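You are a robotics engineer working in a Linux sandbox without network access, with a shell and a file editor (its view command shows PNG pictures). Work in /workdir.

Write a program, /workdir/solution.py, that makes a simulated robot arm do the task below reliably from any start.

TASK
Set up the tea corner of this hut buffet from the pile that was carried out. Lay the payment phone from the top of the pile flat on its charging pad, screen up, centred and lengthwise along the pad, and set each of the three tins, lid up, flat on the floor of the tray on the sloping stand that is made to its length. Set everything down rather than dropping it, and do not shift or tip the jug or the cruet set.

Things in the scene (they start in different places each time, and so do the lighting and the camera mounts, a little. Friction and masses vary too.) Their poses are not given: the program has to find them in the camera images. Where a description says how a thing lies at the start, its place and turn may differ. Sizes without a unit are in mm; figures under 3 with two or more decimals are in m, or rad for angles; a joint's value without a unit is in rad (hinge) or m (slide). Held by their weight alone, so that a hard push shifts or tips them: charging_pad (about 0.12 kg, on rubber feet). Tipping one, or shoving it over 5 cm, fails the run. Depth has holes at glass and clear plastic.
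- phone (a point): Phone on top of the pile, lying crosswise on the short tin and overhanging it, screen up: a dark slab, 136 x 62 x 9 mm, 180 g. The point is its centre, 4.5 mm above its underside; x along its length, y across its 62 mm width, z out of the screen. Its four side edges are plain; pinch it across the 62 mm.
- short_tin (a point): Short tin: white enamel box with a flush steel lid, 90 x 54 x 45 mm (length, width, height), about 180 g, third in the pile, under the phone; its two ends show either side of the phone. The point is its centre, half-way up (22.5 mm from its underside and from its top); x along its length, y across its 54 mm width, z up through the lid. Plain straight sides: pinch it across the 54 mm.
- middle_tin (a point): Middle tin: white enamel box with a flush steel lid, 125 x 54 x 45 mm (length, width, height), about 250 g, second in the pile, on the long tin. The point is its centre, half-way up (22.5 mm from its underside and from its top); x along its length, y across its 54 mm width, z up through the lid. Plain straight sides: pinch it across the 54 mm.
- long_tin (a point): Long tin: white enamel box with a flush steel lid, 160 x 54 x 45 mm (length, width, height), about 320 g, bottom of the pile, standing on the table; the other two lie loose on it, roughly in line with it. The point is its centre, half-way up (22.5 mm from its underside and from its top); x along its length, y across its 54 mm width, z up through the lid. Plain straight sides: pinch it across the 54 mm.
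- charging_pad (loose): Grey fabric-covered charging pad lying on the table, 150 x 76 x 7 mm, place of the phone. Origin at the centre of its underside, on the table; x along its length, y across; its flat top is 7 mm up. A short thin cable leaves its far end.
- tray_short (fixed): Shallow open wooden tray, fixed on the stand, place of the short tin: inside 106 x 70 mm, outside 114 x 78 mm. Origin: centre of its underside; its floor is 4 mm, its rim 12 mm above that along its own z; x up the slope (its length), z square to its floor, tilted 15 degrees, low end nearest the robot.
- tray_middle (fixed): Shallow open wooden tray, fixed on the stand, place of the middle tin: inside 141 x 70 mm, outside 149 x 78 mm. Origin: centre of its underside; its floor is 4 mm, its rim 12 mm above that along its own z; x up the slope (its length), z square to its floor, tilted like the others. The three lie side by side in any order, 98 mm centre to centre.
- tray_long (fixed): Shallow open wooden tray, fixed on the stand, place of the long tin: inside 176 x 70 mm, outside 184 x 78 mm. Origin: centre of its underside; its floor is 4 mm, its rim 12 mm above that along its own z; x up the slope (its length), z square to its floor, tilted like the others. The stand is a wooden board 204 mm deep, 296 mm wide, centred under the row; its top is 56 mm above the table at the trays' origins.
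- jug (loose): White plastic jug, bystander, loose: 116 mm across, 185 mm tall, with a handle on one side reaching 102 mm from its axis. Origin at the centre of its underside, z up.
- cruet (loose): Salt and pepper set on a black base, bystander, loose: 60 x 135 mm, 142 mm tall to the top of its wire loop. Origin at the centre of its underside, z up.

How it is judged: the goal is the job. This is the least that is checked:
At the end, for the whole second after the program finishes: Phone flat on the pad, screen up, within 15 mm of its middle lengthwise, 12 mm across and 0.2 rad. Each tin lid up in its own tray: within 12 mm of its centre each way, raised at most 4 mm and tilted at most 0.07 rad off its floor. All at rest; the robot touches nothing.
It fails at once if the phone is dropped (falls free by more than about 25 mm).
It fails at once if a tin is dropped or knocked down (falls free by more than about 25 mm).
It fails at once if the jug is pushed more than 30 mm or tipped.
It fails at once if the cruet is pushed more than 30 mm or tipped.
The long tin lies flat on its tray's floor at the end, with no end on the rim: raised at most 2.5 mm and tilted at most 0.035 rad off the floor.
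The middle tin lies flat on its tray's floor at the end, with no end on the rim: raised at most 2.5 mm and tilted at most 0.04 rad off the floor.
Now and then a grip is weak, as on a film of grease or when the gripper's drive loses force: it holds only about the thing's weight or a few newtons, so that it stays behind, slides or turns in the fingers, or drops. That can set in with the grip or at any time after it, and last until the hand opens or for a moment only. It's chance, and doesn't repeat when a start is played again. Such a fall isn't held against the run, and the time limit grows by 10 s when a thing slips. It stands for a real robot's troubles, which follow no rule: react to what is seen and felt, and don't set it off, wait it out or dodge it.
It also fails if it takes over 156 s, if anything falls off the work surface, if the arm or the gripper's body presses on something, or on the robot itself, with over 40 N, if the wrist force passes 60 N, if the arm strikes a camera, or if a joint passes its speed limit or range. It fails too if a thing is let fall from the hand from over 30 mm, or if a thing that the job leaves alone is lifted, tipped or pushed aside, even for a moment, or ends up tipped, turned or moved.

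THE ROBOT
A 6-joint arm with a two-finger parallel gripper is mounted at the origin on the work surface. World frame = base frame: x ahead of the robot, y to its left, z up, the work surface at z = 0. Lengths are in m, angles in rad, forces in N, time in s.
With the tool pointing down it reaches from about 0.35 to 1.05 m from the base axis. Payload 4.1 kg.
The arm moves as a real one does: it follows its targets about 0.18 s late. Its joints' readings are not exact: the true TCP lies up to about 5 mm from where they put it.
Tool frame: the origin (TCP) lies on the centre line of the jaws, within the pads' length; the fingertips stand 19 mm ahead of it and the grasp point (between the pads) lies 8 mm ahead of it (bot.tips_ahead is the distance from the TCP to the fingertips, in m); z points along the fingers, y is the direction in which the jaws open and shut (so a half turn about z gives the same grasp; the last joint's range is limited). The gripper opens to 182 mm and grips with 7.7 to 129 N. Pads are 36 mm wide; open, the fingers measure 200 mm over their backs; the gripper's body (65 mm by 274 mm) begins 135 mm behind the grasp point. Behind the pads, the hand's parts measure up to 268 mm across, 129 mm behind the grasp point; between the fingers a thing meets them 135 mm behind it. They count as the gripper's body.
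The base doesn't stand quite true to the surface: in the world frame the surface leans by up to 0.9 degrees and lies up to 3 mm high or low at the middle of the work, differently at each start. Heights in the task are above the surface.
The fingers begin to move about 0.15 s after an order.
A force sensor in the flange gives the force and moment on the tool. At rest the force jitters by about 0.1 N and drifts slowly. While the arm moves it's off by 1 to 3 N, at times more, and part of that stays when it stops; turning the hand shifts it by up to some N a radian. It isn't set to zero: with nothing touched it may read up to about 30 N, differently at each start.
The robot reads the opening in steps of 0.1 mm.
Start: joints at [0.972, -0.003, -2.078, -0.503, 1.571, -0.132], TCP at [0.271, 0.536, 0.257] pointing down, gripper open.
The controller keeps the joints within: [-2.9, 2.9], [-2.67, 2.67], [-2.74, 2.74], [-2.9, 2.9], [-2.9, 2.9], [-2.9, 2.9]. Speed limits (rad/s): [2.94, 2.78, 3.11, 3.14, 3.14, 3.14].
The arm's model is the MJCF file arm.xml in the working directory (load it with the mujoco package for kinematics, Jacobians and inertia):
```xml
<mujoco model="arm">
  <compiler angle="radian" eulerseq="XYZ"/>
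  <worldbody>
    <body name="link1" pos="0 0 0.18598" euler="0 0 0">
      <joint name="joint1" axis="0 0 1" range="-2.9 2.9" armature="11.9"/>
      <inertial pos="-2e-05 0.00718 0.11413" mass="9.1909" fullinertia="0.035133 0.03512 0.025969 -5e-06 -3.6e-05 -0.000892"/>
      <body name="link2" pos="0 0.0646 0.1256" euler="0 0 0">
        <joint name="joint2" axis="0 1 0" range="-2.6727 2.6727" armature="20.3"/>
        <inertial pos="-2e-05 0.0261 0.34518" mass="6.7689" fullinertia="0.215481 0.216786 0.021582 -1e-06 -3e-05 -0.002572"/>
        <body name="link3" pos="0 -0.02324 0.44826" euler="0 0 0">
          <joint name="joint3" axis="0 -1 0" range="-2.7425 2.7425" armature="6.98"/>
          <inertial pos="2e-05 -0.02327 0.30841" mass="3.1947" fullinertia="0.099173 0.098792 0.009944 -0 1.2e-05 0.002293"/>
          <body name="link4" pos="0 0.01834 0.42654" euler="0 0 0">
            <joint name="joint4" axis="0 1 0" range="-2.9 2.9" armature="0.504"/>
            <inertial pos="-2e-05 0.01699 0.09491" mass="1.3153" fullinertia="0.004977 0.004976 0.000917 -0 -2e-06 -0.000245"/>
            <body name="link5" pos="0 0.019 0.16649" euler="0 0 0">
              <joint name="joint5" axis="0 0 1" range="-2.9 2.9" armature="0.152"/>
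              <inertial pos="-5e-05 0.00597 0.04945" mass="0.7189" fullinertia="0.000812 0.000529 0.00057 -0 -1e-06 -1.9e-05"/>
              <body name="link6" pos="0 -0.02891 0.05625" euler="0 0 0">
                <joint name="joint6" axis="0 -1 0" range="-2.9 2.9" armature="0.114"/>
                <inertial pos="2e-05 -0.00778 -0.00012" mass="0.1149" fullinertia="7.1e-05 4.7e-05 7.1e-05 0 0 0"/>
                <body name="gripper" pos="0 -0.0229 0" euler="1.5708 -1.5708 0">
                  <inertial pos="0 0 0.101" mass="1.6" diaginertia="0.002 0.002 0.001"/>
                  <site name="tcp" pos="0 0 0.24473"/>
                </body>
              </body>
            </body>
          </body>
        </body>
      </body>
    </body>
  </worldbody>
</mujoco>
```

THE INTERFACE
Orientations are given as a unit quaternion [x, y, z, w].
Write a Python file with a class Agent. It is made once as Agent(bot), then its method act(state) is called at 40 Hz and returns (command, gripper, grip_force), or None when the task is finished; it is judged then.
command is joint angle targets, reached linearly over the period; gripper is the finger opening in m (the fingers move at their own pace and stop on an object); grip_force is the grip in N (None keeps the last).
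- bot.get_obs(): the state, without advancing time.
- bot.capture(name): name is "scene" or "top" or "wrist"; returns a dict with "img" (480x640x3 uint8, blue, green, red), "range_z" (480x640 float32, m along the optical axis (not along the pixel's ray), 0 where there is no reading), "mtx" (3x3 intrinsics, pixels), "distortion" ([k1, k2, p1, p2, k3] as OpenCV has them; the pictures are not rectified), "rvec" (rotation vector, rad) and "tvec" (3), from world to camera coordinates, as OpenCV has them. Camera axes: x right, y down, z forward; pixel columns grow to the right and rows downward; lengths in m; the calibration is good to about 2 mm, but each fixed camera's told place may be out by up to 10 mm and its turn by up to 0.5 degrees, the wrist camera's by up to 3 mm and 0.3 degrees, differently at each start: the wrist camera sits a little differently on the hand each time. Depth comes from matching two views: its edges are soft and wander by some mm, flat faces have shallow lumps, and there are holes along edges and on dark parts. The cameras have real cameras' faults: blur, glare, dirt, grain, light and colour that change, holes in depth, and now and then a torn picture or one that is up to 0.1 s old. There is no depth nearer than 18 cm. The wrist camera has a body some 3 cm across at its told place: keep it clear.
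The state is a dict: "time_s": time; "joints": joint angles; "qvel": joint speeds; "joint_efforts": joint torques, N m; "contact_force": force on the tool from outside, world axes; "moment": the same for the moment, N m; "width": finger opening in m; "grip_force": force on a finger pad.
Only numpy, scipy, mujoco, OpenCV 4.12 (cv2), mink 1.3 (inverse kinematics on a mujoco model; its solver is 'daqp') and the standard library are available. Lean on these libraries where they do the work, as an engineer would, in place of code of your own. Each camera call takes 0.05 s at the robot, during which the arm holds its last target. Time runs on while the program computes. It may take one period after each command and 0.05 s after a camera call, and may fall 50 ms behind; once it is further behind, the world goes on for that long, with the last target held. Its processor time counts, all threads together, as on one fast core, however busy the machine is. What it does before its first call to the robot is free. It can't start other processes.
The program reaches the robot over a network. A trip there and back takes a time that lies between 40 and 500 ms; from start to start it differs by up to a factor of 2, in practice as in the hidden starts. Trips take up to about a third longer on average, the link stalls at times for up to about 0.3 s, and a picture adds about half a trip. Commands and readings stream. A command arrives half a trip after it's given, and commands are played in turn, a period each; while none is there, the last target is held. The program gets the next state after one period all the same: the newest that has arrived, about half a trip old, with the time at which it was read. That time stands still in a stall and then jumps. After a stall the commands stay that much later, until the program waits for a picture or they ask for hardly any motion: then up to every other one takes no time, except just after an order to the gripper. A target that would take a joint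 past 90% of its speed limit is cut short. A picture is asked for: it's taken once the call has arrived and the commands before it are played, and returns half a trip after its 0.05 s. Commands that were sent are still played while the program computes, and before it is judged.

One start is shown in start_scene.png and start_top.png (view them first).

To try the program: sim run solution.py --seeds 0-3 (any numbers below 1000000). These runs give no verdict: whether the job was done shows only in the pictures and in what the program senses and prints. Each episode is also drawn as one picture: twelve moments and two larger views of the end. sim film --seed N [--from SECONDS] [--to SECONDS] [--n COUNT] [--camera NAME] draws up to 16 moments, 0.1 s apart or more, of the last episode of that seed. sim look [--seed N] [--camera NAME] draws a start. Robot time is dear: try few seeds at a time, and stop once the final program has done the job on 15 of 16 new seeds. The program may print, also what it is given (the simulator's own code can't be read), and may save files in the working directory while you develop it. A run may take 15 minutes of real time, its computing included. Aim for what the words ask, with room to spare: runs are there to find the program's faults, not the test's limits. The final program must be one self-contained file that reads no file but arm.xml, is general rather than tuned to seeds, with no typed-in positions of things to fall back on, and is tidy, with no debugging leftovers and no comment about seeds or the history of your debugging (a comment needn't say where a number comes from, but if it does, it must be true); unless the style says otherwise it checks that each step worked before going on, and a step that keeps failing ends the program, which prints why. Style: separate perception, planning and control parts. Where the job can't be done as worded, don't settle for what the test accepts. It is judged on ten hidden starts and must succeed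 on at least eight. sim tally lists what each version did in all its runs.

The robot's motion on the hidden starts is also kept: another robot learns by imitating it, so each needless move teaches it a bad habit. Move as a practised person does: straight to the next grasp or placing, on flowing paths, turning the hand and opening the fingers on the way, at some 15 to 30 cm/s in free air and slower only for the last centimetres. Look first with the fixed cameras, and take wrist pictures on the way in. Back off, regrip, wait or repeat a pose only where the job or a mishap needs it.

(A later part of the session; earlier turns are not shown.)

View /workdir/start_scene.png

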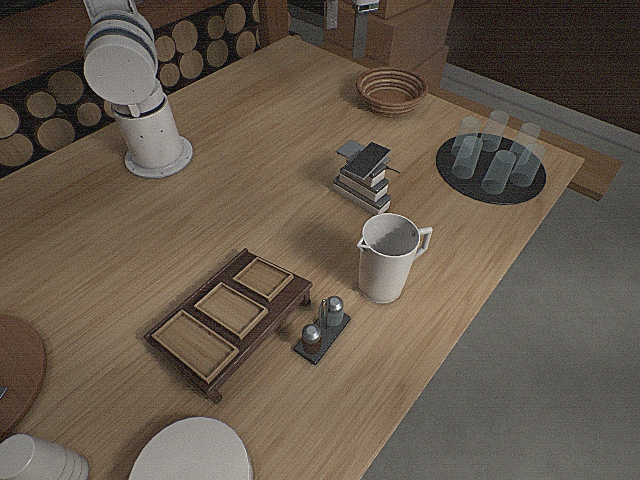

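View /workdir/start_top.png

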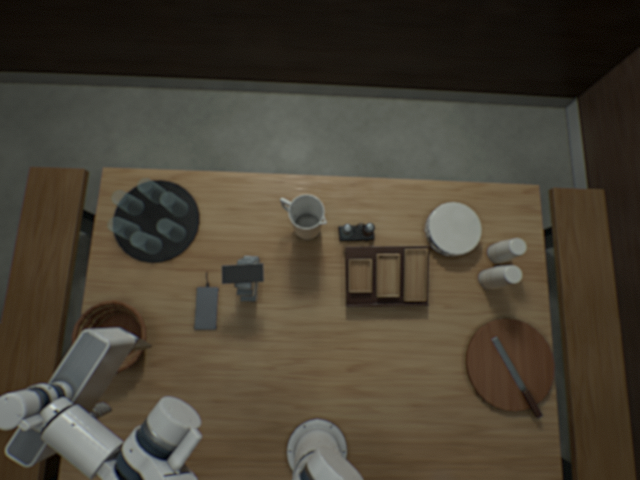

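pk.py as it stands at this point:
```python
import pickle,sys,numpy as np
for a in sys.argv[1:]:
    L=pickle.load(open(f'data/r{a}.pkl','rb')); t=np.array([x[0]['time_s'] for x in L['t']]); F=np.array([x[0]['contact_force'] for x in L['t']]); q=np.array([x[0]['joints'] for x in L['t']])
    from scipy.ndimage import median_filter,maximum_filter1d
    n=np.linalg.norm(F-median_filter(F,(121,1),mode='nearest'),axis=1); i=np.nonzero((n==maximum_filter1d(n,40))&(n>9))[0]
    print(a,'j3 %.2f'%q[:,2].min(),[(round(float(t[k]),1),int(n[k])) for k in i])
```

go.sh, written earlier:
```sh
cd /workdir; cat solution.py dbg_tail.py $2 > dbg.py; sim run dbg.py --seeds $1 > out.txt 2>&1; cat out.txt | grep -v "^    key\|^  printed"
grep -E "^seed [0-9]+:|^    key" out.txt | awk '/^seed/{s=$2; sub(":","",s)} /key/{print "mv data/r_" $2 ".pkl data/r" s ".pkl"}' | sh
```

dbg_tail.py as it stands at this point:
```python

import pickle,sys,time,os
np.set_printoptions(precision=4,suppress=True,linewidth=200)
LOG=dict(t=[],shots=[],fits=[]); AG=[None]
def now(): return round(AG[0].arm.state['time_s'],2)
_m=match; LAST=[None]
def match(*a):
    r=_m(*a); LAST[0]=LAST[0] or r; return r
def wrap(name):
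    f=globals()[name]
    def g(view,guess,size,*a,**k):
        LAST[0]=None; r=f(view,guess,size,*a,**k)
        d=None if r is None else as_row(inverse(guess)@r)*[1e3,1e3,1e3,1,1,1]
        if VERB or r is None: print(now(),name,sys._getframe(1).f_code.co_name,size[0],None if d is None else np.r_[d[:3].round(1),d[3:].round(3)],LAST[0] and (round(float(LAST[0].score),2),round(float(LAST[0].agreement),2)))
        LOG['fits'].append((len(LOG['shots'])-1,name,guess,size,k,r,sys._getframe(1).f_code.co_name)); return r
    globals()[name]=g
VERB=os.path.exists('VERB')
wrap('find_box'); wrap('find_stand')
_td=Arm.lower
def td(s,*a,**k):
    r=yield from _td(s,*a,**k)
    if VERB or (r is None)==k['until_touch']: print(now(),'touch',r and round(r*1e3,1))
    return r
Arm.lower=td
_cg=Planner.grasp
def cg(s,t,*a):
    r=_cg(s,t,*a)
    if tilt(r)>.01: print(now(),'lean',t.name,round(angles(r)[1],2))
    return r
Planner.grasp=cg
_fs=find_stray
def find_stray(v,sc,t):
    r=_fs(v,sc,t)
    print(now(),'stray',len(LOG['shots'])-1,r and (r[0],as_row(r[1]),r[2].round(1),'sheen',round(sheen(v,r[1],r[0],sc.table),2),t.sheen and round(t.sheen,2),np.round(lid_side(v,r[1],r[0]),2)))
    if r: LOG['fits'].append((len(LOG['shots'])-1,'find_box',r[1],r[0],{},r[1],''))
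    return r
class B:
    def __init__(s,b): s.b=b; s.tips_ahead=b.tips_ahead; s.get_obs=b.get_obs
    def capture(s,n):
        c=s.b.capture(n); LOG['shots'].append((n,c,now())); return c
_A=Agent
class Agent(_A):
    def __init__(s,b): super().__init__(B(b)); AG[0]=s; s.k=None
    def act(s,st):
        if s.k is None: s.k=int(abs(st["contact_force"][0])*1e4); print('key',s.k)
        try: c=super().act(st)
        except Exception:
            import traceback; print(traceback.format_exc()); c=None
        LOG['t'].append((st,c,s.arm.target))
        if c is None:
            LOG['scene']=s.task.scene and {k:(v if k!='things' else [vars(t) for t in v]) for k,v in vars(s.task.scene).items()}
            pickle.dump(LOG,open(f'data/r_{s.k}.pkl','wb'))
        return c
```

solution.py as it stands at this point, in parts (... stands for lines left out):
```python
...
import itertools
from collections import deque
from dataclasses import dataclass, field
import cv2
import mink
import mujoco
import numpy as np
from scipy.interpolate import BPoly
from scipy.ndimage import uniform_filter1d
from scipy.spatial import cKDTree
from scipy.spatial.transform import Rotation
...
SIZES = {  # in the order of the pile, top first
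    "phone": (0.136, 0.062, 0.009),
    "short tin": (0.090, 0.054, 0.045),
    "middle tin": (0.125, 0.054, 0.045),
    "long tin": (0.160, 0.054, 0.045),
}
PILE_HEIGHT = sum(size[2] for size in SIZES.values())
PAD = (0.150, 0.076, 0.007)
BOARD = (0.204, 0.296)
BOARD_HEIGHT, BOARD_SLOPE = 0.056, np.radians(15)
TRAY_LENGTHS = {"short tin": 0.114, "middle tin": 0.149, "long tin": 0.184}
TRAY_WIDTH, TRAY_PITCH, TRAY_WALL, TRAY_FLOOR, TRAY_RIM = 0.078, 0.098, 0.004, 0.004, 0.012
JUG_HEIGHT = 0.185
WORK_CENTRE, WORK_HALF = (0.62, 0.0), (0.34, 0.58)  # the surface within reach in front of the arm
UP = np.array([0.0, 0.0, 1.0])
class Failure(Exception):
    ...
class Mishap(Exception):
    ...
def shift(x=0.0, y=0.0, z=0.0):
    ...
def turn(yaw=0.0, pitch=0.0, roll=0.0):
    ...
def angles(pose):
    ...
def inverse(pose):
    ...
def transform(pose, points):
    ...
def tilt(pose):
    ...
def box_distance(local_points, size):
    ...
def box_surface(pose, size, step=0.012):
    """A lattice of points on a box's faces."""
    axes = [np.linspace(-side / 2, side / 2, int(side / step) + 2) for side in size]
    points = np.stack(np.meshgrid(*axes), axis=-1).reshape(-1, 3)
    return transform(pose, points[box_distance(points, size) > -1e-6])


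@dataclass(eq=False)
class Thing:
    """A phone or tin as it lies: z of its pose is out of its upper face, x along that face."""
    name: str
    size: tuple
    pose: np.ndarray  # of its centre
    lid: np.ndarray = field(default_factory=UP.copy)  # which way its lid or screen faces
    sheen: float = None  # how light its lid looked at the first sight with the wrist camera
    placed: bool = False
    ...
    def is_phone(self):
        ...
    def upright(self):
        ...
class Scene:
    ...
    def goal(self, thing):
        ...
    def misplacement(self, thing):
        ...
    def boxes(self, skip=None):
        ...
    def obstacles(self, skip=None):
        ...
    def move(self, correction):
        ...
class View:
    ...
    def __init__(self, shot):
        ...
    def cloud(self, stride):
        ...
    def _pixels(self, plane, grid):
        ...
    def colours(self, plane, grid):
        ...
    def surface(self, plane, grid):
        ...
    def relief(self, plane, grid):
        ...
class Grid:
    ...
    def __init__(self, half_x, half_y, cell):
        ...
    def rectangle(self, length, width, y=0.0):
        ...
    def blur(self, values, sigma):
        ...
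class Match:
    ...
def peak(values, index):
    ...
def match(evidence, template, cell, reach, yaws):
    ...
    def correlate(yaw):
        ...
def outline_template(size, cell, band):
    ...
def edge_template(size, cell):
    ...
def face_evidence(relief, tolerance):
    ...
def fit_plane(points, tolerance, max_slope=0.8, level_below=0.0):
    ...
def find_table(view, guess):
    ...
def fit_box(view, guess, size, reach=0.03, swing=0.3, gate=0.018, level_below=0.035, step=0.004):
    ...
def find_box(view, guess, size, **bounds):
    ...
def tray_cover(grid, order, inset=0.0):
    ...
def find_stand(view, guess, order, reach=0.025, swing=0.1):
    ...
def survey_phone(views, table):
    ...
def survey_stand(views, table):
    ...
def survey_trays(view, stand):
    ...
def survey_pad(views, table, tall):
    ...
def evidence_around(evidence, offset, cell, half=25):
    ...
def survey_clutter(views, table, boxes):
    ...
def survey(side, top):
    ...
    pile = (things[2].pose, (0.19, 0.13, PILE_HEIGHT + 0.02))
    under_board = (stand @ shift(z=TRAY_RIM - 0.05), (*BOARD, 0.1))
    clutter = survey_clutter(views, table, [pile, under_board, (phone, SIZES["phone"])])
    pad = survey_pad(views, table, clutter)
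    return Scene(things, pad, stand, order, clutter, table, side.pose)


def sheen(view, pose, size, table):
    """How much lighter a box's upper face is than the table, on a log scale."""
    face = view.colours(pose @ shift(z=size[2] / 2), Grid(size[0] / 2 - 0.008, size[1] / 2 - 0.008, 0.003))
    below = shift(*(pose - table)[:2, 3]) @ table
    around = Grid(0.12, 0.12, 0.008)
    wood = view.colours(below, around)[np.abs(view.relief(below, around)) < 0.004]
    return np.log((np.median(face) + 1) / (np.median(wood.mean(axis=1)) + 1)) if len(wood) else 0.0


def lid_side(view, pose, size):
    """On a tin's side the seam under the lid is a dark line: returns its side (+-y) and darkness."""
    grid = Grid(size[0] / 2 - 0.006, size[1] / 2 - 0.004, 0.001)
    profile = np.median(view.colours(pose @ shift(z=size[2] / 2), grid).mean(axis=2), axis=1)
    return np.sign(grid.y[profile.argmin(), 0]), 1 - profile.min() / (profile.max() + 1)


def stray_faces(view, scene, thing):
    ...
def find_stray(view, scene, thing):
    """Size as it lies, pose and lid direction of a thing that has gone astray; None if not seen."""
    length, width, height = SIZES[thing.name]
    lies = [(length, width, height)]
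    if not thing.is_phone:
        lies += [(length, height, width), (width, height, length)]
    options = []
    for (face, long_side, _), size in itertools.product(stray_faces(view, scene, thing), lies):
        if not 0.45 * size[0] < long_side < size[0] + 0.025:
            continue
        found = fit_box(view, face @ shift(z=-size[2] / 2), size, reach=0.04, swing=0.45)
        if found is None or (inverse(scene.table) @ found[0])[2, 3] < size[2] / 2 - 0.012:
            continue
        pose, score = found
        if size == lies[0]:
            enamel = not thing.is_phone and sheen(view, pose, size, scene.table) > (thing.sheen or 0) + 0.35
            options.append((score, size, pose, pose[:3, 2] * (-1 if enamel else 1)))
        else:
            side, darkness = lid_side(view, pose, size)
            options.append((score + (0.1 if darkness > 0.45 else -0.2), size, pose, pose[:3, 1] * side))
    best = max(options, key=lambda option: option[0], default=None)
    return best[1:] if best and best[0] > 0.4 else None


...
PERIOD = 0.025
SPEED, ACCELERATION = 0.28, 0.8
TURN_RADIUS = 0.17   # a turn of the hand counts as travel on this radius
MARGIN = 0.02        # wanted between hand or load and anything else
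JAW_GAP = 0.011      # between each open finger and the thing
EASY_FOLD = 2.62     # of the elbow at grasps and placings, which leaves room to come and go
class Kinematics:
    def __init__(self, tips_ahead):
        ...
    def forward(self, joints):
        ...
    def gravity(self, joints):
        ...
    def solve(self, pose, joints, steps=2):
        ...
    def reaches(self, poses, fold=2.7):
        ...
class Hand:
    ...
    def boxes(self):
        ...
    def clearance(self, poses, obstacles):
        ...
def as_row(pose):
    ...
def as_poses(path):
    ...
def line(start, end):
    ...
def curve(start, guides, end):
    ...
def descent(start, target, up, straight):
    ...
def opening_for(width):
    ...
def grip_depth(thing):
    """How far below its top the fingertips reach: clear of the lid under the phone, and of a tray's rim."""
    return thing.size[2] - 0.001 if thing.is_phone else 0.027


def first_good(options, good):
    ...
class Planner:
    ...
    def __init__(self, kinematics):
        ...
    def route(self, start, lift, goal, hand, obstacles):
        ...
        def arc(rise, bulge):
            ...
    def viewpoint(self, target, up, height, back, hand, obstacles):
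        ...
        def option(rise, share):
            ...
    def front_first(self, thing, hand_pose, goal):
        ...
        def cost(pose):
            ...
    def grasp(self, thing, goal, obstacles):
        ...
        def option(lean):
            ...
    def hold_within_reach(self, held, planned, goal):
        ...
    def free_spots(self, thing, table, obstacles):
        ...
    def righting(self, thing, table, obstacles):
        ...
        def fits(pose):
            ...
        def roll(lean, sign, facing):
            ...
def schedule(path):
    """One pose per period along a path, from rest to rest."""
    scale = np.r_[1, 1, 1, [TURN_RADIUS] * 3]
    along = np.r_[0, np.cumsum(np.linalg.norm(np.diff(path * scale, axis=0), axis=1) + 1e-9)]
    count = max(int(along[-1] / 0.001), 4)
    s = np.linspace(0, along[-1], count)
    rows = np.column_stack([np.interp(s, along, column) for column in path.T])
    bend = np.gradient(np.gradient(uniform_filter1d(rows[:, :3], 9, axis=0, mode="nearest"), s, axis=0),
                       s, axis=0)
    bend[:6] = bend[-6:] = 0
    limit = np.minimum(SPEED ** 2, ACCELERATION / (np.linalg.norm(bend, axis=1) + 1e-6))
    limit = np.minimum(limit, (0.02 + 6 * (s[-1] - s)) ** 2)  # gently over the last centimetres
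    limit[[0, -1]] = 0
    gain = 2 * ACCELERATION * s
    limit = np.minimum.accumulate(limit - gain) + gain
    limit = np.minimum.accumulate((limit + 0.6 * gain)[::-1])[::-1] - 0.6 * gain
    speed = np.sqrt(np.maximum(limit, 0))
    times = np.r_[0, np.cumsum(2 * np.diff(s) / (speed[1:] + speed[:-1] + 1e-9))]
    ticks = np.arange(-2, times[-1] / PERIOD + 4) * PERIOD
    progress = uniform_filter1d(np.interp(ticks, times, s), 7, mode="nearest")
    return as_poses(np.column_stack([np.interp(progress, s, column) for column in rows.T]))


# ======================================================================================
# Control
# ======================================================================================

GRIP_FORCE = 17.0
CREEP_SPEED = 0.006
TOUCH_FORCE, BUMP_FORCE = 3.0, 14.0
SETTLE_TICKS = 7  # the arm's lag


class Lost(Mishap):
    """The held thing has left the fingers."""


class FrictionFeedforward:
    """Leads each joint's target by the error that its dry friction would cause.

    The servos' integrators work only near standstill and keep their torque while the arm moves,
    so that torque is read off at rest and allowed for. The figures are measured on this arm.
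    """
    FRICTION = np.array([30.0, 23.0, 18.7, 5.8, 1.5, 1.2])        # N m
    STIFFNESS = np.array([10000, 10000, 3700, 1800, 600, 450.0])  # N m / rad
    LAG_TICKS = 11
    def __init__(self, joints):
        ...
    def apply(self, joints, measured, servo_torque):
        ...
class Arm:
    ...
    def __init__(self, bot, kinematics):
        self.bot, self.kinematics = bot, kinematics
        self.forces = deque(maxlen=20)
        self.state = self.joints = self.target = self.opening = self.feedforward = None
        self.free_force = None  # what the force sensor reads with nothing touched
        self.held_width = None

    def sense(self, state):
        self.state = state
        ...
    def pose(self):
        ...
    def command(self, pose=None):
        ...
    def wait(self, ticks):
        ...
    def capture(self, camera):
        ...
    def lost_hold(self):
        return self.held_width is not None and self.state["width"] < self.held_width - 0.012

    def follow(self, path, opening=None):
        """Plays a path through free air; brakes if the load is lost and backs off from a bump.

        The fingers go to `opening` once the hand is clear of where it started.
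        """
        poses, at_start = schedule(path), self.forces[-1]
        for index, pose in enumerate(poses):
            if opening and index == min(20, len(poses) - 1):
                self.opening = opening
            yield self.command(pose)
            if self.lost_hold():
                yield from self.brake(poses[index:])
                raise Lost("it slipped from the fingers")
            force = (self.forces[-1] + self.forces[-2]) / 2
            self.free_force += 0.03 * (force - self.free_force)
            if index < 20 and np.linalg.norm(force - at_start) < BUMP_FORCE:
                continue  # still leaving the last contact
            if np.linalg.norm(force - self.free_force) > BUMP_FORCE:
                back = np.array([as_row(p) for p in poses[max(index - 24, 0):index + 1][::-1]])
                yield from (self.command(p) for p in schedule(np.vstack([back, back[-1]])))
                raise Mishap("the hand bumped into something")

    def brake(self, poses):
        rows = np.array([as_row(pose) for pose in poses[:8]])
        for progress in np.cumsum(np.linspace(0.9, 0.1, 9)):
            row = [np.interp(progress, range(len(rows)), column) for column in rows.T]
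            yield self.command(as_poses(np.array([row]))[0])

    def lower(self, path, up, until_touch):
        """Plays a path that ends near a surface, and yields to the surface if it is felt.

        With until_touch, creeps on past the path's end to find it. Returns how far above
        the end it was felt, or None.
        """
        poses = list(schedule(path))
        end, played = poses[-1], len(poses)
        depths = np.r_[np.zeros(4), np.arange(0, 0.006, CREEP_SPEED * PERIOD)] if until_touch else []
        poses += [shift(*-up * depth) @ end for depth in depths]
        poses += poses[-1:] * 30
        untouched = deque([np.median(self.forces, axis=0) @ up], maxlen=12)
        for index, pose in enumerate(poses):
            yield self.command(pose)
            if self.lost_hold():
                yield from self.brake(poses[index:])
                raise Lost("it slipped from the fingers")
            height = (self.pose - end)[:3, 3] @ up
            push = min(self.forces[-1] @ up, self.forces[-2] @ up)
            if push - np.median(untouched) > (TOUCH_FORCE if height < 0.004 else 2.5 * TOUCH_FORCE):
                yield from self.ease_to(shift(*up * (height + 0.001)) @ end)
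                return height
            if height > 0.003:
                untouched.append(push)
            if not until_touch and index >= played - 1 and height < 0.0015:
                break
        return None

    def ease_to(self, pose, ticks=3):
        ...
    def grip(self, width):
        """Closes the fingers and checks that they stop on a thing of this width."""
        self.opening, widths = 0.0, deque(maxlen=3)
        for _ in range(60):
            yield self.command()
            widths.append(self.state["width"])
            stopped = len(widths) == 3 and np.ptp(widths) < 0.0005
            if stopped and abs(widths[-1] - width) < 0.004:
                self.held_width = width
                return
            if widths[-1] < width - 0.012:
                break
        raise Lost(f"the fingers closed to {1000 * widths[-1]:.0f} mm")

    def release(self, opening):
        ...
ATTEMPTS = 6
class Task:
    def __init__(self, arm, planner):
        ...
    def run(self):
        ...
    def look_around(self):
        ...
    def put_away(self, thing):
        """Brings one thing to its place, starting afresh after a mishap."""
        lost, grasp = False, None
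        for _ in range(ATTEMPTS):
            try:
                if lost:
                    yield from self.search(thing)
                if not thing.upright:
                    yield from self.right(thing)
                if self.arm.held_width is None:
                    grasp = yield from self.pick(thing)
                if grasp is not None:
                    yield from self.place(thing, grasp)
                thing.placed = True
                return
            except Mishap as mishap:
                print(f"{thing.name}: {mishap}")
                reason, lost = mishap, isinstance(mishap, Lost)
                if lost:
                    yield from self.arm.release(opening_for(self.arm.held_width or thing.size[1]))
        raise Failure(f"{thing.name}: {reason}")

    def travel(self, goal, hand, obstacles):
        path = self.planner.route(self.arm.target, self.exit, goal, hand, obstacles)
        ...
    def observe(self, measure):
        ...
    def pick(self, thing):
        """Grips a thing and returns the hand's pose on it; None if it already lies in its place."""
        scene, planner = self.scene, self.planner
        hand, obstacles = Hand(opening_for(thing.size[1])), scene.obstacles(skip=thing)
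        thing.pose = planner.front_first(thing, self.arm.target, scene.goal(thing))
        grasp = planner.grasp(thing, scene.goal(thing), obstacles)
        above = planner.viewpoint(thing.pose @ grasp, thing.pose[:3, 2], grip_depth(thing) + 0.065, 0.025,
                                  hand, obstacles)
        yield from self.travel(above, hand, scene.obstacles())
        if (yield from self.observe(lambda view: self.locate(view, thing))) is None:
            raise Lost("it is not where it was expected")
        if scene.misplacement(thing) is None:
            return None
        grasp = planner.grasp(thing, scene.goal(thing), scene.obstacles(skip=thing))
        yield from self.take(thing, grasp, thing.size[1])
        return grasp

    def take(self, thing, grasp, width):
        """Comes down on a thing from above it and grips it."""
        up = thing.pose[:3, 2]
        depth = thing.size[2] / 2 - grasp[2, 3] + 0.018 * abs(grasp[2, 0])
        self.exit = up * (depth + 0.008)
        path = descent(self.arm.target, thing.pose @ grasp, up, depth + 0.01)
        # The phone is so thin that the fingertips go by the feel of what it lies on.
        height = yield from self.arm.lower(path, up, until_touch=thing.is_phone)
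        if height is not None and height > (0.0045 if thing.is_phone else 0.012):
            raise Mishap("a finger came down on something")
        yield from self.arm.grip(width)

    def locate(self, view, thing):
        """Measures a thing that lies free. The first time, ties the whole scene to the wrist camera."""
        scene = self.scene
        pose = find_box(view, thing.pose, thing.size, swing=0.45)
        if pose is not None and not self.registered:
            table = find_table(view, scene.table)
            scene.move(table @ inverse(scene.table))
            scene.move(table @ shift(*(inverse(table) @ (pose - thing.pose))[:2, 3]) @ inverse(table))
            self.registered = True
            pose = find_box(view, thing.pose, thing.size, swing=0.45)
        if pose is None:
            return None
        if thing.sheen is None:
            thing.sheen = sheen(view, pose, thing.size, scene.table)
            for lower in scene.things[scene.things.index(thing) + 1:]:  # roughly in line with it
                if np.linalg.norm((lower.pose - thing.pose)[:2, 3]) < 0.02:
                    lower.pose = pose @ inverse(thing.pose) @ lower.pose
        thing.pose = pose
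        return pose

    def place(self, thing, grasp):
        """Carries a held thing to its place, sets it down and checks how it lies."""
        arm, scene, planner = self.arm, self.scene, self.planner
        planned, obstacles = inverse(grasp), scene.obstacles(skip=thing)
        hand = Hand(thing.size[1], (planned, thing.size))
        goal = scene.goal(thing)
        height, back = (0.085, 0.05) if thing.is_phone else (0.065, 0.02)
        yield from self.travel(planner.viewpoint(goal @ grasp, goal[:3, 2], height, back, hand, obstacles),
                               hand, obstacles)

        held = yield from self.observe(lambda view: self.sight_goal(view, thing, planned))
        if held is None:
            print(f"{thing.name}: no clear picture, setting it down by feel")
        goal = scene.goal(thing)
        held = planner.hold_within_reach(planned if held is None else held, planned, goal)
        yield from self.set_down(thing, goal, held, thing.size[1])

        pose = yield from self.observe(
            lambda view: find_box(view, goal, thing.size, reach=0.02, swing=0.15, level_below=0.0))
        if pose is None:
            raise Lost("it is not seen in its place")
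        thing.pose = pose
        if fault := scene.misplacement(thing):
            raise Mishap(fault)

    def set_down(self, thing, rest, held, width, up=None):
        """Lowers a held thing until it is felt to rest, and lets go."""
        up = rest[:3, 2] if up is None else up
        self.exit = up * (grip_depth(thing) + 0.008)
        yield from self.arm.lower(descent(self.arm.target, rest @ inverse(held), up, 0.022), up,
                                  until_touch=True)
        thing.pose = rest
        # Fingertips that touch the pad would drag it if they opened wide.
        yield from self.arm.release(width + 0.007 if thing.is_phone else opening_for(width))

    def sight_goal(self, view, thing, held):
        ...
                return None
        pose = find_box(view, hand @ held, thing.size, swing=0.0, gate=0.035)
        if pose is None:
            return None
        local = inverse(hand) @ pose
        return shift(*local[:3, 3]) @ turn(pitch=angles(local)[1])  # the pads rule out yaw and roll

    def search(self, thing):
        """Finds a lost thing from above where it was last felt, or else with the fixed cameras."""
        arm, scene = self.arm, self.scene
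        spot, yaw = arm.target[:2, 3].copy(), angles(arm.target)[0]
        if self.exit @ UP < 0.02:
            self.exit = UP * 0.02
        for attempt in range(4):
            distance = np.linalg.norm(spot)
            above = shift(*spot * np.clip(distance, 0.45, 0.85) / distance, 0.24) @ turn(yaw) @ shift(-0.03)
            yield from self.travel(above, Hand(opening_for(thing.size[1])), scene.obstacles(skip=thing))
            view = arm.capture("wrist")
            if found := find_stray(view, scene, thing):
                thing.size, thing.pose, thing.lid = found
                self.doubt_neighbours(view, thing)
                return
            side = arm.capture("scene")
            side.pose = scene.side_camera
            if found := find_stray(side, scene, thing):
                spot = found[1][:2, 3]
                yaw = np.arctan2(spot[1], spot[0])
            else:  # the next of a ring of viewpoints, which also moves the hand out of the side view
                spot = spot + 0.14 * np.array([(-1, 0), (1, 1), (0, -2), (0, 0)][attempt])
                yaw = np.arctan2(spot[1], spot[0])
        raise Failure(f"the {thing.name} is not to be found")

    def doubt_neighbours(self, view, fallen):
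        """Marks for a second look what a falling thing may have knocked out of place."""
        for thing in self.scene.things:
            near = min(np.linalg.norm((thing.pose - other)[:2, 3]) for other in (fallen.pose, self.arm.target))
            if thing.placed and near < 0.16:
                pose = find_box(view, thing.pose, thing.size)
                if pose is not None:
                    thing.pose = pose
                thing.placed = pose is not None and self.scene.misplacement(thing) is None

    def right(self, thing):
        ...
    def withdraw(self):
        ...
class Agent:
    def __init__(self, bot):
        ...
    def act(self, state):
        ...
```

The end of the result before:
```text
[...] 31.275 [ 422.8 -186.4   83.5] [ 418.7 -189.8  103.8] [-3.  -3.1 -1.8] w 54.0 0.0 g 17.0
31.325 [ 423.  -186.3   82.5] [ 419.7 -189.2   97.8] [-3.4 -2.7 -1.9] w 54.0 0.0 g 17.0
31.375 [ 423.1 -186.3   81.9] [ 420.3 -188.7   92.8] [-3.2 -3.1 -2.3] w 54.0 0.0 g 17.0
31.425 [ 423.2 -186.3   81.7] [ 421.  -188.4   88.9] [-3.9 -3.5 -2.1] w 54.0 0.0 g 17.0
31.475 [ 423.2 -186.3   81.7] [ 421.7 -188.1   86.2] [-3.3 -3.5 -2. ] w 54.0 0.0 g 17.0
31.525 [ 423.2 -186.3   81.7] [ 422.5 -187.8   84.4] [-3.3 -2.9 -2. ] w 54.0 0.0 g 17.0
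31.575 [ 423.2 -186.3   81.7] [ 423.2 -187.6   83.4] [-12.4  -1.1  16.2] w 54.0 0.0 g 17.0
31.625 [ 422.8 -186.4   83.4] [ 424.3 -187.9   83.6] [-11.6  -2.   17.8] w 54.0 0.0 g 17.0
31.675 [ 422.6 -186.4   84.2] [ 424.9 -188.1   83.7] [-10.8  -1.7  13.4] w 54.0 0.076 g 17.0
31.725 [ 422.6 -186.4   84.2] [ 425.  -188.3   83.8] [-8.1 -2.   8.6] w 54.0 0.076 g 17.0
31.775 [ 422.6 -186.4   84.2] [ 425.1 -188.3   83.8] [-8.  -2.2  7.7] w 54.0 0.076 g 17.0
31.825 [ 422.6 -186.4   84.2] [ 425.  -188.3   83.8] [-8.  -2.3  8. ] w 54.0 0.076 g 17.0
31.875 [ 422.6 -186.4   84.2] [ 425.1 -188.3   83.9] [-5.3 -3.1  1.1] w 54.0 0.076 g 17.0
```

```bash
cd /workdir; python - <<'E'
s=open('solution.py').read()
def rep(a,b):
    global s
    assert s.count(a)==1,a
    s=s.replace(a,b)
def between(a,b,new):
    global s
    i=s.index(a); j=s.index(b,i); old=s[i:j]; s=s[:i]+new+s[j:]; return old
between("def sheen(","def lid_side(",'''def lid_on_top(view, pose, size):
    """Evidence from a tin's walls that its darker lid end is up (positive) or down (negative)."""
    evidence = 0.0
    for quarter in range(4):
        along, out = (size[0], size[1]) if quarter % 2 == 0 else (size[1], size[0])
        wall = pose @ turn(quarter * np.pi / 2) @ shift(y=-out / 2) @ turn(roll=np.pi / 2)
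        camera = (inverse(wall) @ view.pose)[:3, 3]
        facing = camera[2] / np.linalg.norm(camera)
        if facing < 0.2:
            continue
        grid = Grid(along / 2 - 0.008, size[2] / 2 - 0.004, 0.002)
        light = view.colours(wall, grid).mean(axis=2)
        seen = (light > 0) & ~(view.relief(wall, grid) > 0.012)
        lower, upper = (light[seen & (grid.y * side > 0.007)] for side in (-1, 1))
        if min(len(lower), len(upper)) > 20:
            evidence += np.log(lower.mean() / upper.mean()) * facing * seen.mean() * along / 0.1
    return evidence


''')
between("        if size == lies[0]:\n","        else:\n            side, dark",'''        if size == lies[0]:
            options.append((score, size, pose, pose[:3, 2]))
''')
rep("    sheen: float = None  # how light its lid looked at the first sight with the wrist camera\n","    sighted: bool = False  # by the wrist camera\n")
rep('''        if thing.sheen is None:
            thing.sheen = sheen(view, pose, thing.size, scene.table)
''','''        if not thing.sighted:
''')
rep("        thing.pose = pose\n        return pose","        thing.pose, thing.sighted = pose, True\n        return pose")
# lower
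between("    def lower(","    def grip(",'''    def lower(self, target, up, straight, short=None):
        """Comes down on a target pose along `up`, and yields to a surface if one is felt.

        With `short`, contact is expected at the target: the hand slows to a creep that far
        above it and feels its way on. Returns the height of contact over the target, or None.
        """
        end = shift(*up * (short or 0)) @ target
        poses = schedule(descent(self.target, end, up, straight))
        untouched = deque([np.median(self.forces, axis=0) @ up], maxlen=12)
        aim = short or 0
        for index in range(len(poses) + 120):
            height = (self.pose - target)[:3, 3] @ up
            if index >= len(poses):
                if height < (-0.005 if short else 0.0015):
                    break
                if short:  # never far ahead of the arm, which would build up force
                    aim = np.clip(height - CREEP_LEAD, aim - CREEP_SPEED * PERIOD, aim)
            yield self.command(poses[index] if index < len(poses) else shift(*up * aim) @ target)
            if self.lost_hold():
                yield from self.brake(poses[min(index, len(poses) - 1):])
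                raise Lost("it slipped from the fingers")
            push = min(self.forces[-1] @ up, self.forces[-2] @ up)
            if push - np.median(untouched) > (TOUCH_FORCE if height < 0.005 else 2.5 * TOUCH_FORCE):
                height = (self.pose - target)[:3, 3] @ up
                yield from self.ease_to(shift(*up * (height + 0.001)) @ target)
                return height
            if height > 0.004:
                untouched.append(push)
        return None

    def ease_to(self, pose, ticks=3):
        for step in as_poses(np.linspace(as_row(self.target), as_row(pose), ticks + 1)[1:]):
            yield self.command(step)

''')
rep("CREEP_SPEED = 0.006","CREEP_SPEED, CREEP_LEAD = 0.007, 0.0022")
rep("(0.02 + 6 * (s[-1] - s)) ** 2","(0.015 + 6 * (s[-1] - s)) ** 2")
rep("thing.size[2] - 0.001 if thing","thing.size[2] if thing")
rep("clear of the lid under the phone, and of a tray's rim","all the phone's way, but clear of a tray's rim")
between("        path = descent(self.arm.target, thing.pose @ grasp","        yield from self.arm.grip",'''        # The phone is so thin that the fingertips go by the feel of what it lies on.
        height = yield from self.arm.lower(thing.pose @ grasp, up, depth + 0.008,
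                                           short=0.004 if thing.is_phone else None)
        if height is not None and height > (0.006 if thing.is_phone else 0.012):
            raise Mishap("a finger came down on something")
''')
rep('''        yield from self.arm.lower(descent(self.arm.target, rest @ inverse(held), up, 0.022), up,
                                  until_touch=True)
''','''        yield from self.arm.lower(rest @ inverse(held), up, 0.022, short=0.002)
''')
rep('''        return self.held_width is not None and self.state["width"] < self.held_width - 0.012
''','''        if self.held_width is None:
            return False
        if self.state["width"] > self.held_width - 0.002:
            self.last_felt = self.pose
        return self.state["width"] < self.held_width - 0.012
''')
rep("        self.held_width = None\n\n    def sense","        self.held_width = None\n        self.last_felt = None   # the hand's pose when it last had a thing between or under its fingers\n\n    def sense")
rep("        self.opening, widths = 0.0, deque(maxlen=3)\n","        self.opening, self.last_felt, widths = 0.0, self.target, deque(maxlen=3)\n")
rep('''class Lost(Mishap):
    """The held thing has left the fingers."""
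''','''class Lost(Mishap):
    """A thing is not where it was thought to be."""


class Slipped(Lost):
    """The held thing has left the fingers."""
''')
s=s.replace('raise Lost("it slipped from the fingers")','raise Slipped("it slipped from the fingers")')
rep('''                if lost:
                    yield from self.arm.release(opening_for(self.arm.held_width or thing.size[1]))
''','''                if lost:
                    yield from self.arm.release(opening_for(self.arm.held_width or thing.size[1]))
                if isinstance(mishap, Slipped) and thing.upright:  # no search if it just stayed behind
                    lost = np.linalg.norm((self.arm.last_felt - thing.pose)[:2, 3]) > 0.03
''')
rep('''            raise Lost("it is not where it was expected")''','''            self.arm.last_felt = thing.pose
            raise Lost("it is not where it was expected")''')
between("        pose = yield from self.observe(\n            lambda view: find_box(view, goal","    def set_down",'''        for _ in range(2):  # a second picture, in case the first caught it settling
            pose = yield from self.observe(
                lambda view: find_box(view, goal, thing.size, reach=0.02, swing=0.15, level_below=0.0))
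            if pose is None:
                raise Lost("it is not seen in its place")
            thing.pose = pose
            fault = scene.misplacement(thing)
            if fault is None:
                return
            yield from arm.wait(2)
        raise Mishap(fault)

''')
between("    def search(self","    def doubt_neigh",'''    def search(self, thing):
        """Finds a lost thing from above where it was last felt, helped by the scene camera."""
        arm, scene = self.arm, self.scene
        spot, yaw = arm.last_felt[:2, 3], angles(arm.target)[0]
        if self.exit @ UP < 0.02:
            self.exit = UP * 0.02
        for step in ((-0.12, 0), (0.12, 0.15), (0, -0.3), (0.12, 0.15), (0, 0)):
            centre = spot - 0.05 * np.array([np.cos(yaw), np.sin(yaw)])
            centre *= np.clip(np.linalg.norm(centre), 0.32, 0.85) / np.linalg.norm(centre)
            yield from self.travel(shift(*centre, 0.25) @ turn(yaw), Hand(opening_for(thing.size[1])),
                                   scene.obstacles(skip=thing))
            wrist, side = arm.capture("wrist"), arm.capture("scene")
            side.pose = scene.side_camera
            if found := find_stray(wrist, scene, thing):
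                thing.size, thing.pose, thing.lid = found
                if thing.upright and not thing.is_phone and lies_on_lid(wrist, side, thing):
                    thing.lid = -thing.lid
                self.doubt_neighbours(wrist, thing)
                return
            found = find_stray(side, scene, thing)
            spot = found[1][:2, 3] if found else spot + step
            yaw = np.arctan2(spot[1], spot[0])
        raise Failure(f"the {thing.name} is not to be found")

''')
rep("def lid_side(",'''def lies_on_lid(wrist, side, tin):
    evidence = lid_on_top(wrist, tin.pose, tin.size)
    pose = find_box(side, tin.pose, tin.size, reach=0.02, swing=0.1, level_below=0.15)
    if pose is not None:
        evidence += lid_on_top(side, pose, tin.size)
    return evidence < -0.04


def lid_side(''')
rep("for other in (fallen.pose, self.arm.target))","for other in (fallen.pose, self.arm.last_felt))")
rep("return best[1:] if best and best[0] > 0.4 else None","return best[1:] if best and best[0] > 0.5 else None")
open('solution.py','w').write(s)
s=open('dbg_tail.py').read()
s=s.replace("'sheen',round(sheen(v,r[1],r[0],sc.table),2),t.sheen and round(t.sheen,2),","").replace("(r is None)==k['until_touch']","(r is None)==(k.get('short') is not None)")
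s=s.replace("class B:","""_lt=lid_on_top
def lid_on_top(*a):
    r=_lt(*a); print('  lid vote %.3f'%r); return r
class B:""")
open('dbg_tail.py','w').write(s)
E
python - <<'E'
import pickle,solution as S,numpy as np
for s in (8,9,10,11):
    L=pickle.load(open(f'data/r{s}.pkl','rb'))
    for k,name,g,size,kw,r,who in L['fits']:
        if who=='' and size[2]==.045: print(s,k,L['shots'][k][0],round(S.lid_on_top(S.View(L['shots'][k][1]),r,size),3))
E
bash go.sh 9,11,12,13 drop.py; python pk.py 9 11 12 13
```

```text
8 8 wrist 0.0
8 13 wrist 0.0
8 18 wrist 0.0
9 8 wrist 0.0
9 14 scene -0.156
9 15 wrist 0.0
9 20 wrist -0.3
10 8 wrist -0.041
10 13 wrist -0.037
10 18 wrist -0.015
11 10 wrist -0.018
11 16 scene 0.207
11 18 scene 0.225
11 20 scene 0.243
11 22 scene 0.185
seed 9: stopped at 156.01 s: out of time (156.01 s, 1.02 s of it while the program computed)
  peaks (forces smoothed over 0.04 s; joint_speed as a share of its limit): {'wrist_N': 45.75, 'joint_speed': 0.68}
    6.99 DROP phone [0.48   0.3443 0.1192]
    phone: it slipped from the fingers
    10.15 stray 4 ((0.136, 0.062, 0.009), array([ 0.4674,  0.3384,  0.008 ,  0.0192, -0.0064,  0.132 ]), array([-0. , -0.1,  1. ]), array([-1.  ,  0.15], dtype=float32))
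    18.75 lean short tin 0.26
    21.13 lean short tin 0.26
    23.56 DROP short tin [0.5833 0.1244 0.1755]
    short tin: it slipped from the fingers
    26.77 stray 10 ((0.09, 0.054, 0.045), array([0.5723, 0.0691, 0.0205, 2.0753, 0.    , 0.0159]), array([0., 0., 1.]), array([-1.  ,  0.16], dtype=float32))
      lid vote 0.000
      lid vote -0.128
    short tin: it lies on its lid
    37.19 stray 12 ((0.09, 0.045, 0.054), array([ 0.4762,  0.151 ,  0.0253,  0.3063,  0.0173, -0.009 ]), array([-0.3,  1. , -0. ]), array([1.  , 0.47], dtype=float32))
    short tin: it lies on its side
    46.55 stray 14 ((0.09, 0.054, 0.045), array([ 0.4777,  0.1448,  0.0211,  0.2959,  0.015 , -0.0048]), array([0., 0., 1.]), array([1.  , 0.09], dtype=float32))
      lid vote 0.000
      lid vote 0.001
    46.55 lean short tin 0.26
    48.83 lean short tin 0.26
    61.91 DROP middle tin [ 0.4671 -0.1344  0.1617]
    middle tin: it slipped from the fingers
    65.33 stray 20 ((0.125, 0.054, 0.045), array([ 0.408 , -0.0547,  0.0221,  2.9371, -0.0122,  0.0092]), array([0., 0., 1.]), array([-1.  ,  0.07], dtype=float32))
      lid vote -0.104
      lid vote -0.238
    middle tin: it lies on its lid
    75.57 stray 22 ((0.125, 0.045, 0.054), array([ 0.4392, -0.0037,  0.0261, -3.1404, -0.0161,  0.019 ]), array([-0.,  1., -0.]), array([-1.  ,  0.46], dtype=float32))
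    middle tin: it lies on its side
    84.62 stray 24 ((0.125, 0.054, 0.045), array([ 0.4364,  0.0421,  0.0217,  0.1033,  0.0168, -0.0033]), array([0., 0., 1.]), array([1.  , 0.04], dtype=float32))
      lid vote 0.000
      lid vote -0.069
    middle tin: it lies on its lid
    94.51 stray 26 ((0.125, 0.045, 0.054), array([ 0.4369,  0.0389,  0.0259,  0.096 ,  0.0161, -0.0037]), array([ 0.1, -1. ,  0. ]), array([-1.  ,  0.68], dtype=float32))
    middle tin: it lies on its side
    103.97 stray 28 ((0.125, 0.054, 0.045), array([ 0.4378,  0.0466,  0.0217,  0.1024,  0.0138, -0.0079]), array([0., 0., 1.]), array([1.  , 0.06], dtype=float32))
      lid vote 0.000
      lid vote 0.053
    103.97 lean middle tin 0.13
    106.28 lean middle tin 0.13
    119.5 DROP long tin [ 0.5177 -0.0799  0.1707]
    long tin: it slipped from the fingers
    122.69 stray 34 ((0.16, 0.054, 0.045), array([ 0.5208, -0.0292,  0.0207,  0.0035,  0.0116, -0.0006]), array([0., 0., 1.]), array([1. , 0.1], dtype=float32))
      lid vote 0.000
      lid vote -0.487
    long tin: it lies on its lid
    132.86 stray 36 ((0.16, 0.045, 0.054), array([ 0.4986, -0.0025,  0.0257,  0.0061,  0.014 , -0.0193]), array([-0.,  1., -0.]), array([1.  , 0.67], dtype=float32))
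    long tin: it lies on its side
    141.89 stray 38 ((0.16, 0.054, 0.045), array([ 0.4949,  0.0481,  0.0213,  0.1031,  0.0143, -0.0042]), array([0., 0., 1.]), array([-1.  ,  0.03], dtype=float32))
      lid vote 0.000
      lid vote -0.110
    long tin: it lies on its lid
    151.62 stray 40 ((0.16, 0.045, 0.054), array([ 0.4966,  0.0462,  0.0256, -3.0375, -0.0111,  0.0206]), array([ 0.1, -1. ,  0. ]), array([1.  , 0.54], dtype=float32))
    long tin: it lies on its side
    long tin: the hand bumped into something
    long tin: it lies on its side
seed 11: ran (72.7 s, 0.43 s of it while the program computed)
  peaks (forces smoothed over 0.04 s; joint_speed as a share of its limit): {'wrist_N': 23.68, 'joint_speed': 0.41}
    5.68 DROP phone [0.4186 0.227  0.1599]
    phone: it slipped from the fingers
    15.3 lean short tin 0.13
    17.73 lean short tin 0.13
    short tin: it slipped from the fingers
    20.6 lean short tin 0.13
    21.79 lean short tin 0.13
    25.22 DROP short tin [ 0.4188 -0.1247  0.1442]
    short tin: it slipped from the fingers
    28.27 stray 9 ((0.09, 0.054, 0.045), array([ 0.4245, -0.1418,  0.0683,  2.5732,  0.2568,  0.1308]), array([-0.1,  0.2,  1. ]), array([-1.  ,  0.08], dtype=float32))
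      lid vote -0.021
      lid vote 0.057
    28.27 lean short tin 0.26
    29.9 lean short tin 0.26
    40.76 DROP middle tin [0.4126 0.1901 0.1303]
    middle tin: it slipped from the fingers
    44.15 stray 15 ((0.125, 0.054, 0.045), array([ 0.4769,  0.089 ,  0.0133,  0.7425,  0.008 , -0.0116]), array([-0.,  0.,  1.]), array([1.  , 0.23], dtype=float32))
      lid vote 0.000
    44.15 find_box lies_on_lid 0.125 None (0.78, 0.81)
    52.75 lean long tin 0.26
    56.35 lean long tin 0.26
    59.17 DROP long tin [0.4243 0.0594 0.1115]
    long tin: it slipped from the fingers
    62.38 stray 21 ((0.16, 0.054, 0.045), array([ 0.4311,  0.0381,  0.0131,  0.2574,  0.0033, -0.006 ]), array([0., 0., 1.]), array([-1.  ,  0.05], dtype=float32))
      lid vote 0.000
      lid vote -0.010
    62.38 lean long tin 0.26
    64.26 lean long tin 0.26
    long tin: the hand bumped into something
    Done: the phone is on its pad and the tins are in their trays.
seed 12: stopped at 145.72 s: the program stopped with an error, or used up its computing time (145.72 s, 1.16 s of it while the program computed)
  peaks (forces smoothed over 0.04 s; joint_speed as a share of its limit): {'wrist_N': 55.33, 'joint_speed': 0.56}
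    Traceback (most recent call last):
      File "/workdir/dbg.py", line 1370, in act
        pickle.dump(LOG,open(f'data/r_{s.k}.pkl','wb'))
        ~~~~~~~~~~~^^^^^^^^^^^^^^^^^^^^^^^^^^^^^^^^^^^^
    OSError: [Errno 27] File too large
    6.46 DROP phone [0.5594 0.2591 0.1811]
    phone: it slipped from the fingers
    9.55 stray 4 None
    9.55 stray 4 None
    11.37 stray 6 None
    11.37 stray 6 None
    13.35 stray 8 None
    13.35 stray 8 None
    15.67 stray 10 ((0.136, 0.062, 0.009), array([ 0.3982,  0.3509,  0.0045,  2.7934,  0.021 , -0.1052]), array([-0.1, -0.1,  1. ]), array([1.  , 0.39], dtype=float32))
    27.39 find_box locate 0.09 None None
    27.58 find_box locate 0.09 None None
    27.77 find_box locate 0.09 None None
    short tin: it is not where it was expected
    29.28 stray 18 ((0.09, 0.045, 0.054), array([ 0.496 ,  0.2962,  0.0243,  1.135 ,  0.0094, -0.0008]), array([-0.9,  0.4, -0. ]), array([1.  , 0.72], dtype=float32))
    short tin: it lies on its side
    29.28 lean short tin -0.13
    33.47 DROP short tin [0.4477 0.2885 0.0856]
    short tin: it slipped from the fingers
    36.04 stray 20 ((0.09, 0.045, 0.054), array([ 0.4878,  0.299 ,  0.0238,  1.1071,  0.0117, -0.0006]), array([-0.9,  0.4, -0. ]), array([1.  , 0.71], dtype=float32))
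    short tin: it lies on its side
    36.04 lean short tin -0.13
    44.87 stray 22 ((0.09, 0.045, 0.054), array([ 0.4101,  0.2837,  0.0227,  0.6091,  0.001 , -0.0102]), array([-0.6,  0.8, -0. ]), array([1.  , 0.74], dtype=float32))
    short tin: it lies on its side
    54.51 stray 24 ((0.09, 0.054, 0.045), array([ 0.334 ,  0.2792,  0.0179,  0.7069,  0.0061, -0.0193]), array([-0.,  0.,  1.]), array([1.  , 0.19], dtype=float32))
      lid vote 0.000
      lid vote -0.058
    short tin: it lies on its lid
    64.09 stray 26 ((0.09, 0.045, 0.054), array([ 0.3359,  0.2794,  0.0221,  0.691 ,  0.0082, -0.0152]), array([ 0.6, -0.8,  0. ]), array([-1.  ,  0.69], dtype=float32))
    short tin: it lies on its side
    73.98 stray 28 ((0.09, 0.054, 0.045), array([ 0.3321,  0.2842,  0.0179,  0.7116,  0.0044, -0.0234]), array([-0.,  0.,  1.]), array([1. , 0.2], dtype=float32))
      lid vote 0.000
      lid vote 0.079
    73.98 lean short tin 0.13
    76.27 lean short tin 0.13
    89.33 DROP middle tin [0.5576 0.1512 0.1365]
    middle tin: it slipped from the fingers
    92.46 stray 34 ((0.125, 0.054, 0.045), array([ 0.6235,  0.0552,  0.022 ,  0.8306,  0.0042, -0.0196]), array([-0.,  0.,  1.]), array([1.  , 0.28], dtype=float32))
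      lid vote 0.000
      lid vote -0.370
    middle tin: it lies on its lid
    middle tin: it slipped from the fingers
    100.29 stray 36 ((0.125, 0.054, 0.045), array([ 0.615 ,  0.0478,  0.0232,  0.865 ,  0.0079, -0.0112]), array([-0.,  0.,  1.]), array([1.  , 0.31], dtype=float32))
      lid vote 0.000
      lid vote -0.459
    middle tin: it lies on its lid
    110.6 stray 38 ((0.125, 0.045, 0.054), array([ 0.4279,  0.0862,  0.0244,  0.1961, -0.0023, -0.0197]), array([-0.2,  1. , -0. ]), array([1.  , 0.71], dtype=float32))
    middle tin: it lies on its side
    120.65 stray 40 ((0.125, 0.054, 0.045), array([ 0.4296,  0.0835,  0.0203,  0.2043, -0.0008, -0.0176]), array([-0.,  0.,  1.]), array([1.  , 0.13], dtype=float32))
      lid vote 0.000
      lid vote 0.102
    120.65 lean middle tin 0.13
    122.94 lean middle tin 0.13
    134.18 DROP long tin [0.5686 0.2415 0.0596]
    long tin: it slipped from the fingers
    Done: the phone is on its pad and the tins are in their trays.
seed 13: ran (49.94 s, 0.17 s of it while the program computed)
  peaks (forces smoothed over 0.04 s; joint_speed as a share of its limit): {'wrist_N': 13.4, 'joint_speed': 0.32}
    phone: it slipped from the fingers
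    12.74 DROP phone [0.5037 0.1219 0.0958]
    13.32 find_box sight_goal 0.136 None None
    phone: it slipped from the fingers
    16.19 stray 7 ((0.136, 0.062, 0.009), array([ 0.5039,  0.1191,  0.0126,  0.1929,  0.0106, -0.0039]), array([0., 0., 1.]), array([-1.  ,  0.05], dtype=float32))
    20.84 touch None
    phone: the fingers closed to 75 mm
    25.02 stray 10 ((0.136, 0.062, 0.009), array([ 0.5047,  0.1185,  0.0126,  0.1963,  0.0103, -0.0044]), array([0., 0., 1.]), array([-1.  ,  0.09], dtype=float32))
    29.69 touch None
    phone: the fingers closed to 75 mm
    33.67 stray 13 ((0.136, 0.062, 0.009), array([ 0.5047,  0.1177,  0.0125,  0.2006,  0.0098, -0.003 ]), array([0., 0., 1.]), array([-1.  ,  0.07], dtype=float32))
    38.14 touch None
    phone: the fingers closed to 75 mm
    42.22 stray 16 ((0.136, 0.062, 0.009), array([ 0.505 ,  0.1168,  0.0125,  0.1986,  0.0101, -0.0037]), array([0., 0., 1.]), array([-1.  ,  0.07], dtype=float32))
    46.73 touch None
    phone: the fingers closed to 75 mm
    Giving up: phone: the fingers closed to 75 mm.
seed 9 drawn, picture: /workdir/pics/film_35_9.png
seed 11 drawn, picture: /workdir/pics/film_35_11.png
seed 12 drawn, picture: /workdir/pics/film_35_12.png
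seed 13 drawn, picture: /workdir/pics/film_35_13.png
4 run
9 j3 -2.65 [(5.0, 17), (12.9, 43), (16.0, 14), (31.6, 25), (47.8, 11), (51.4, 17), (65.8, 11)]
11 j3 -2.68 [(5.3, 11), (10.7, 19), (15.1, 16), (35.0, 23), (52.4, 19), (66.5, 24), (69.8, 24)]
mv: cannot stat 'data/r_62267.pkl': No such file or directory
Traceback (most recent call last):
  File "/workdir/pk.py", line 3, in <module>
    L=pickle.load(open(f'data/r{a}.pkl','rb')); t=np.array([x[0]['time_s'] for x in L['t']]); F=np.array([x[0]['contact_force'] for x in L['t']]); q=np.array([x[0]['joints'] for x in L['t']])
_pickle.UnpicklingError: pickle data was truncated
```

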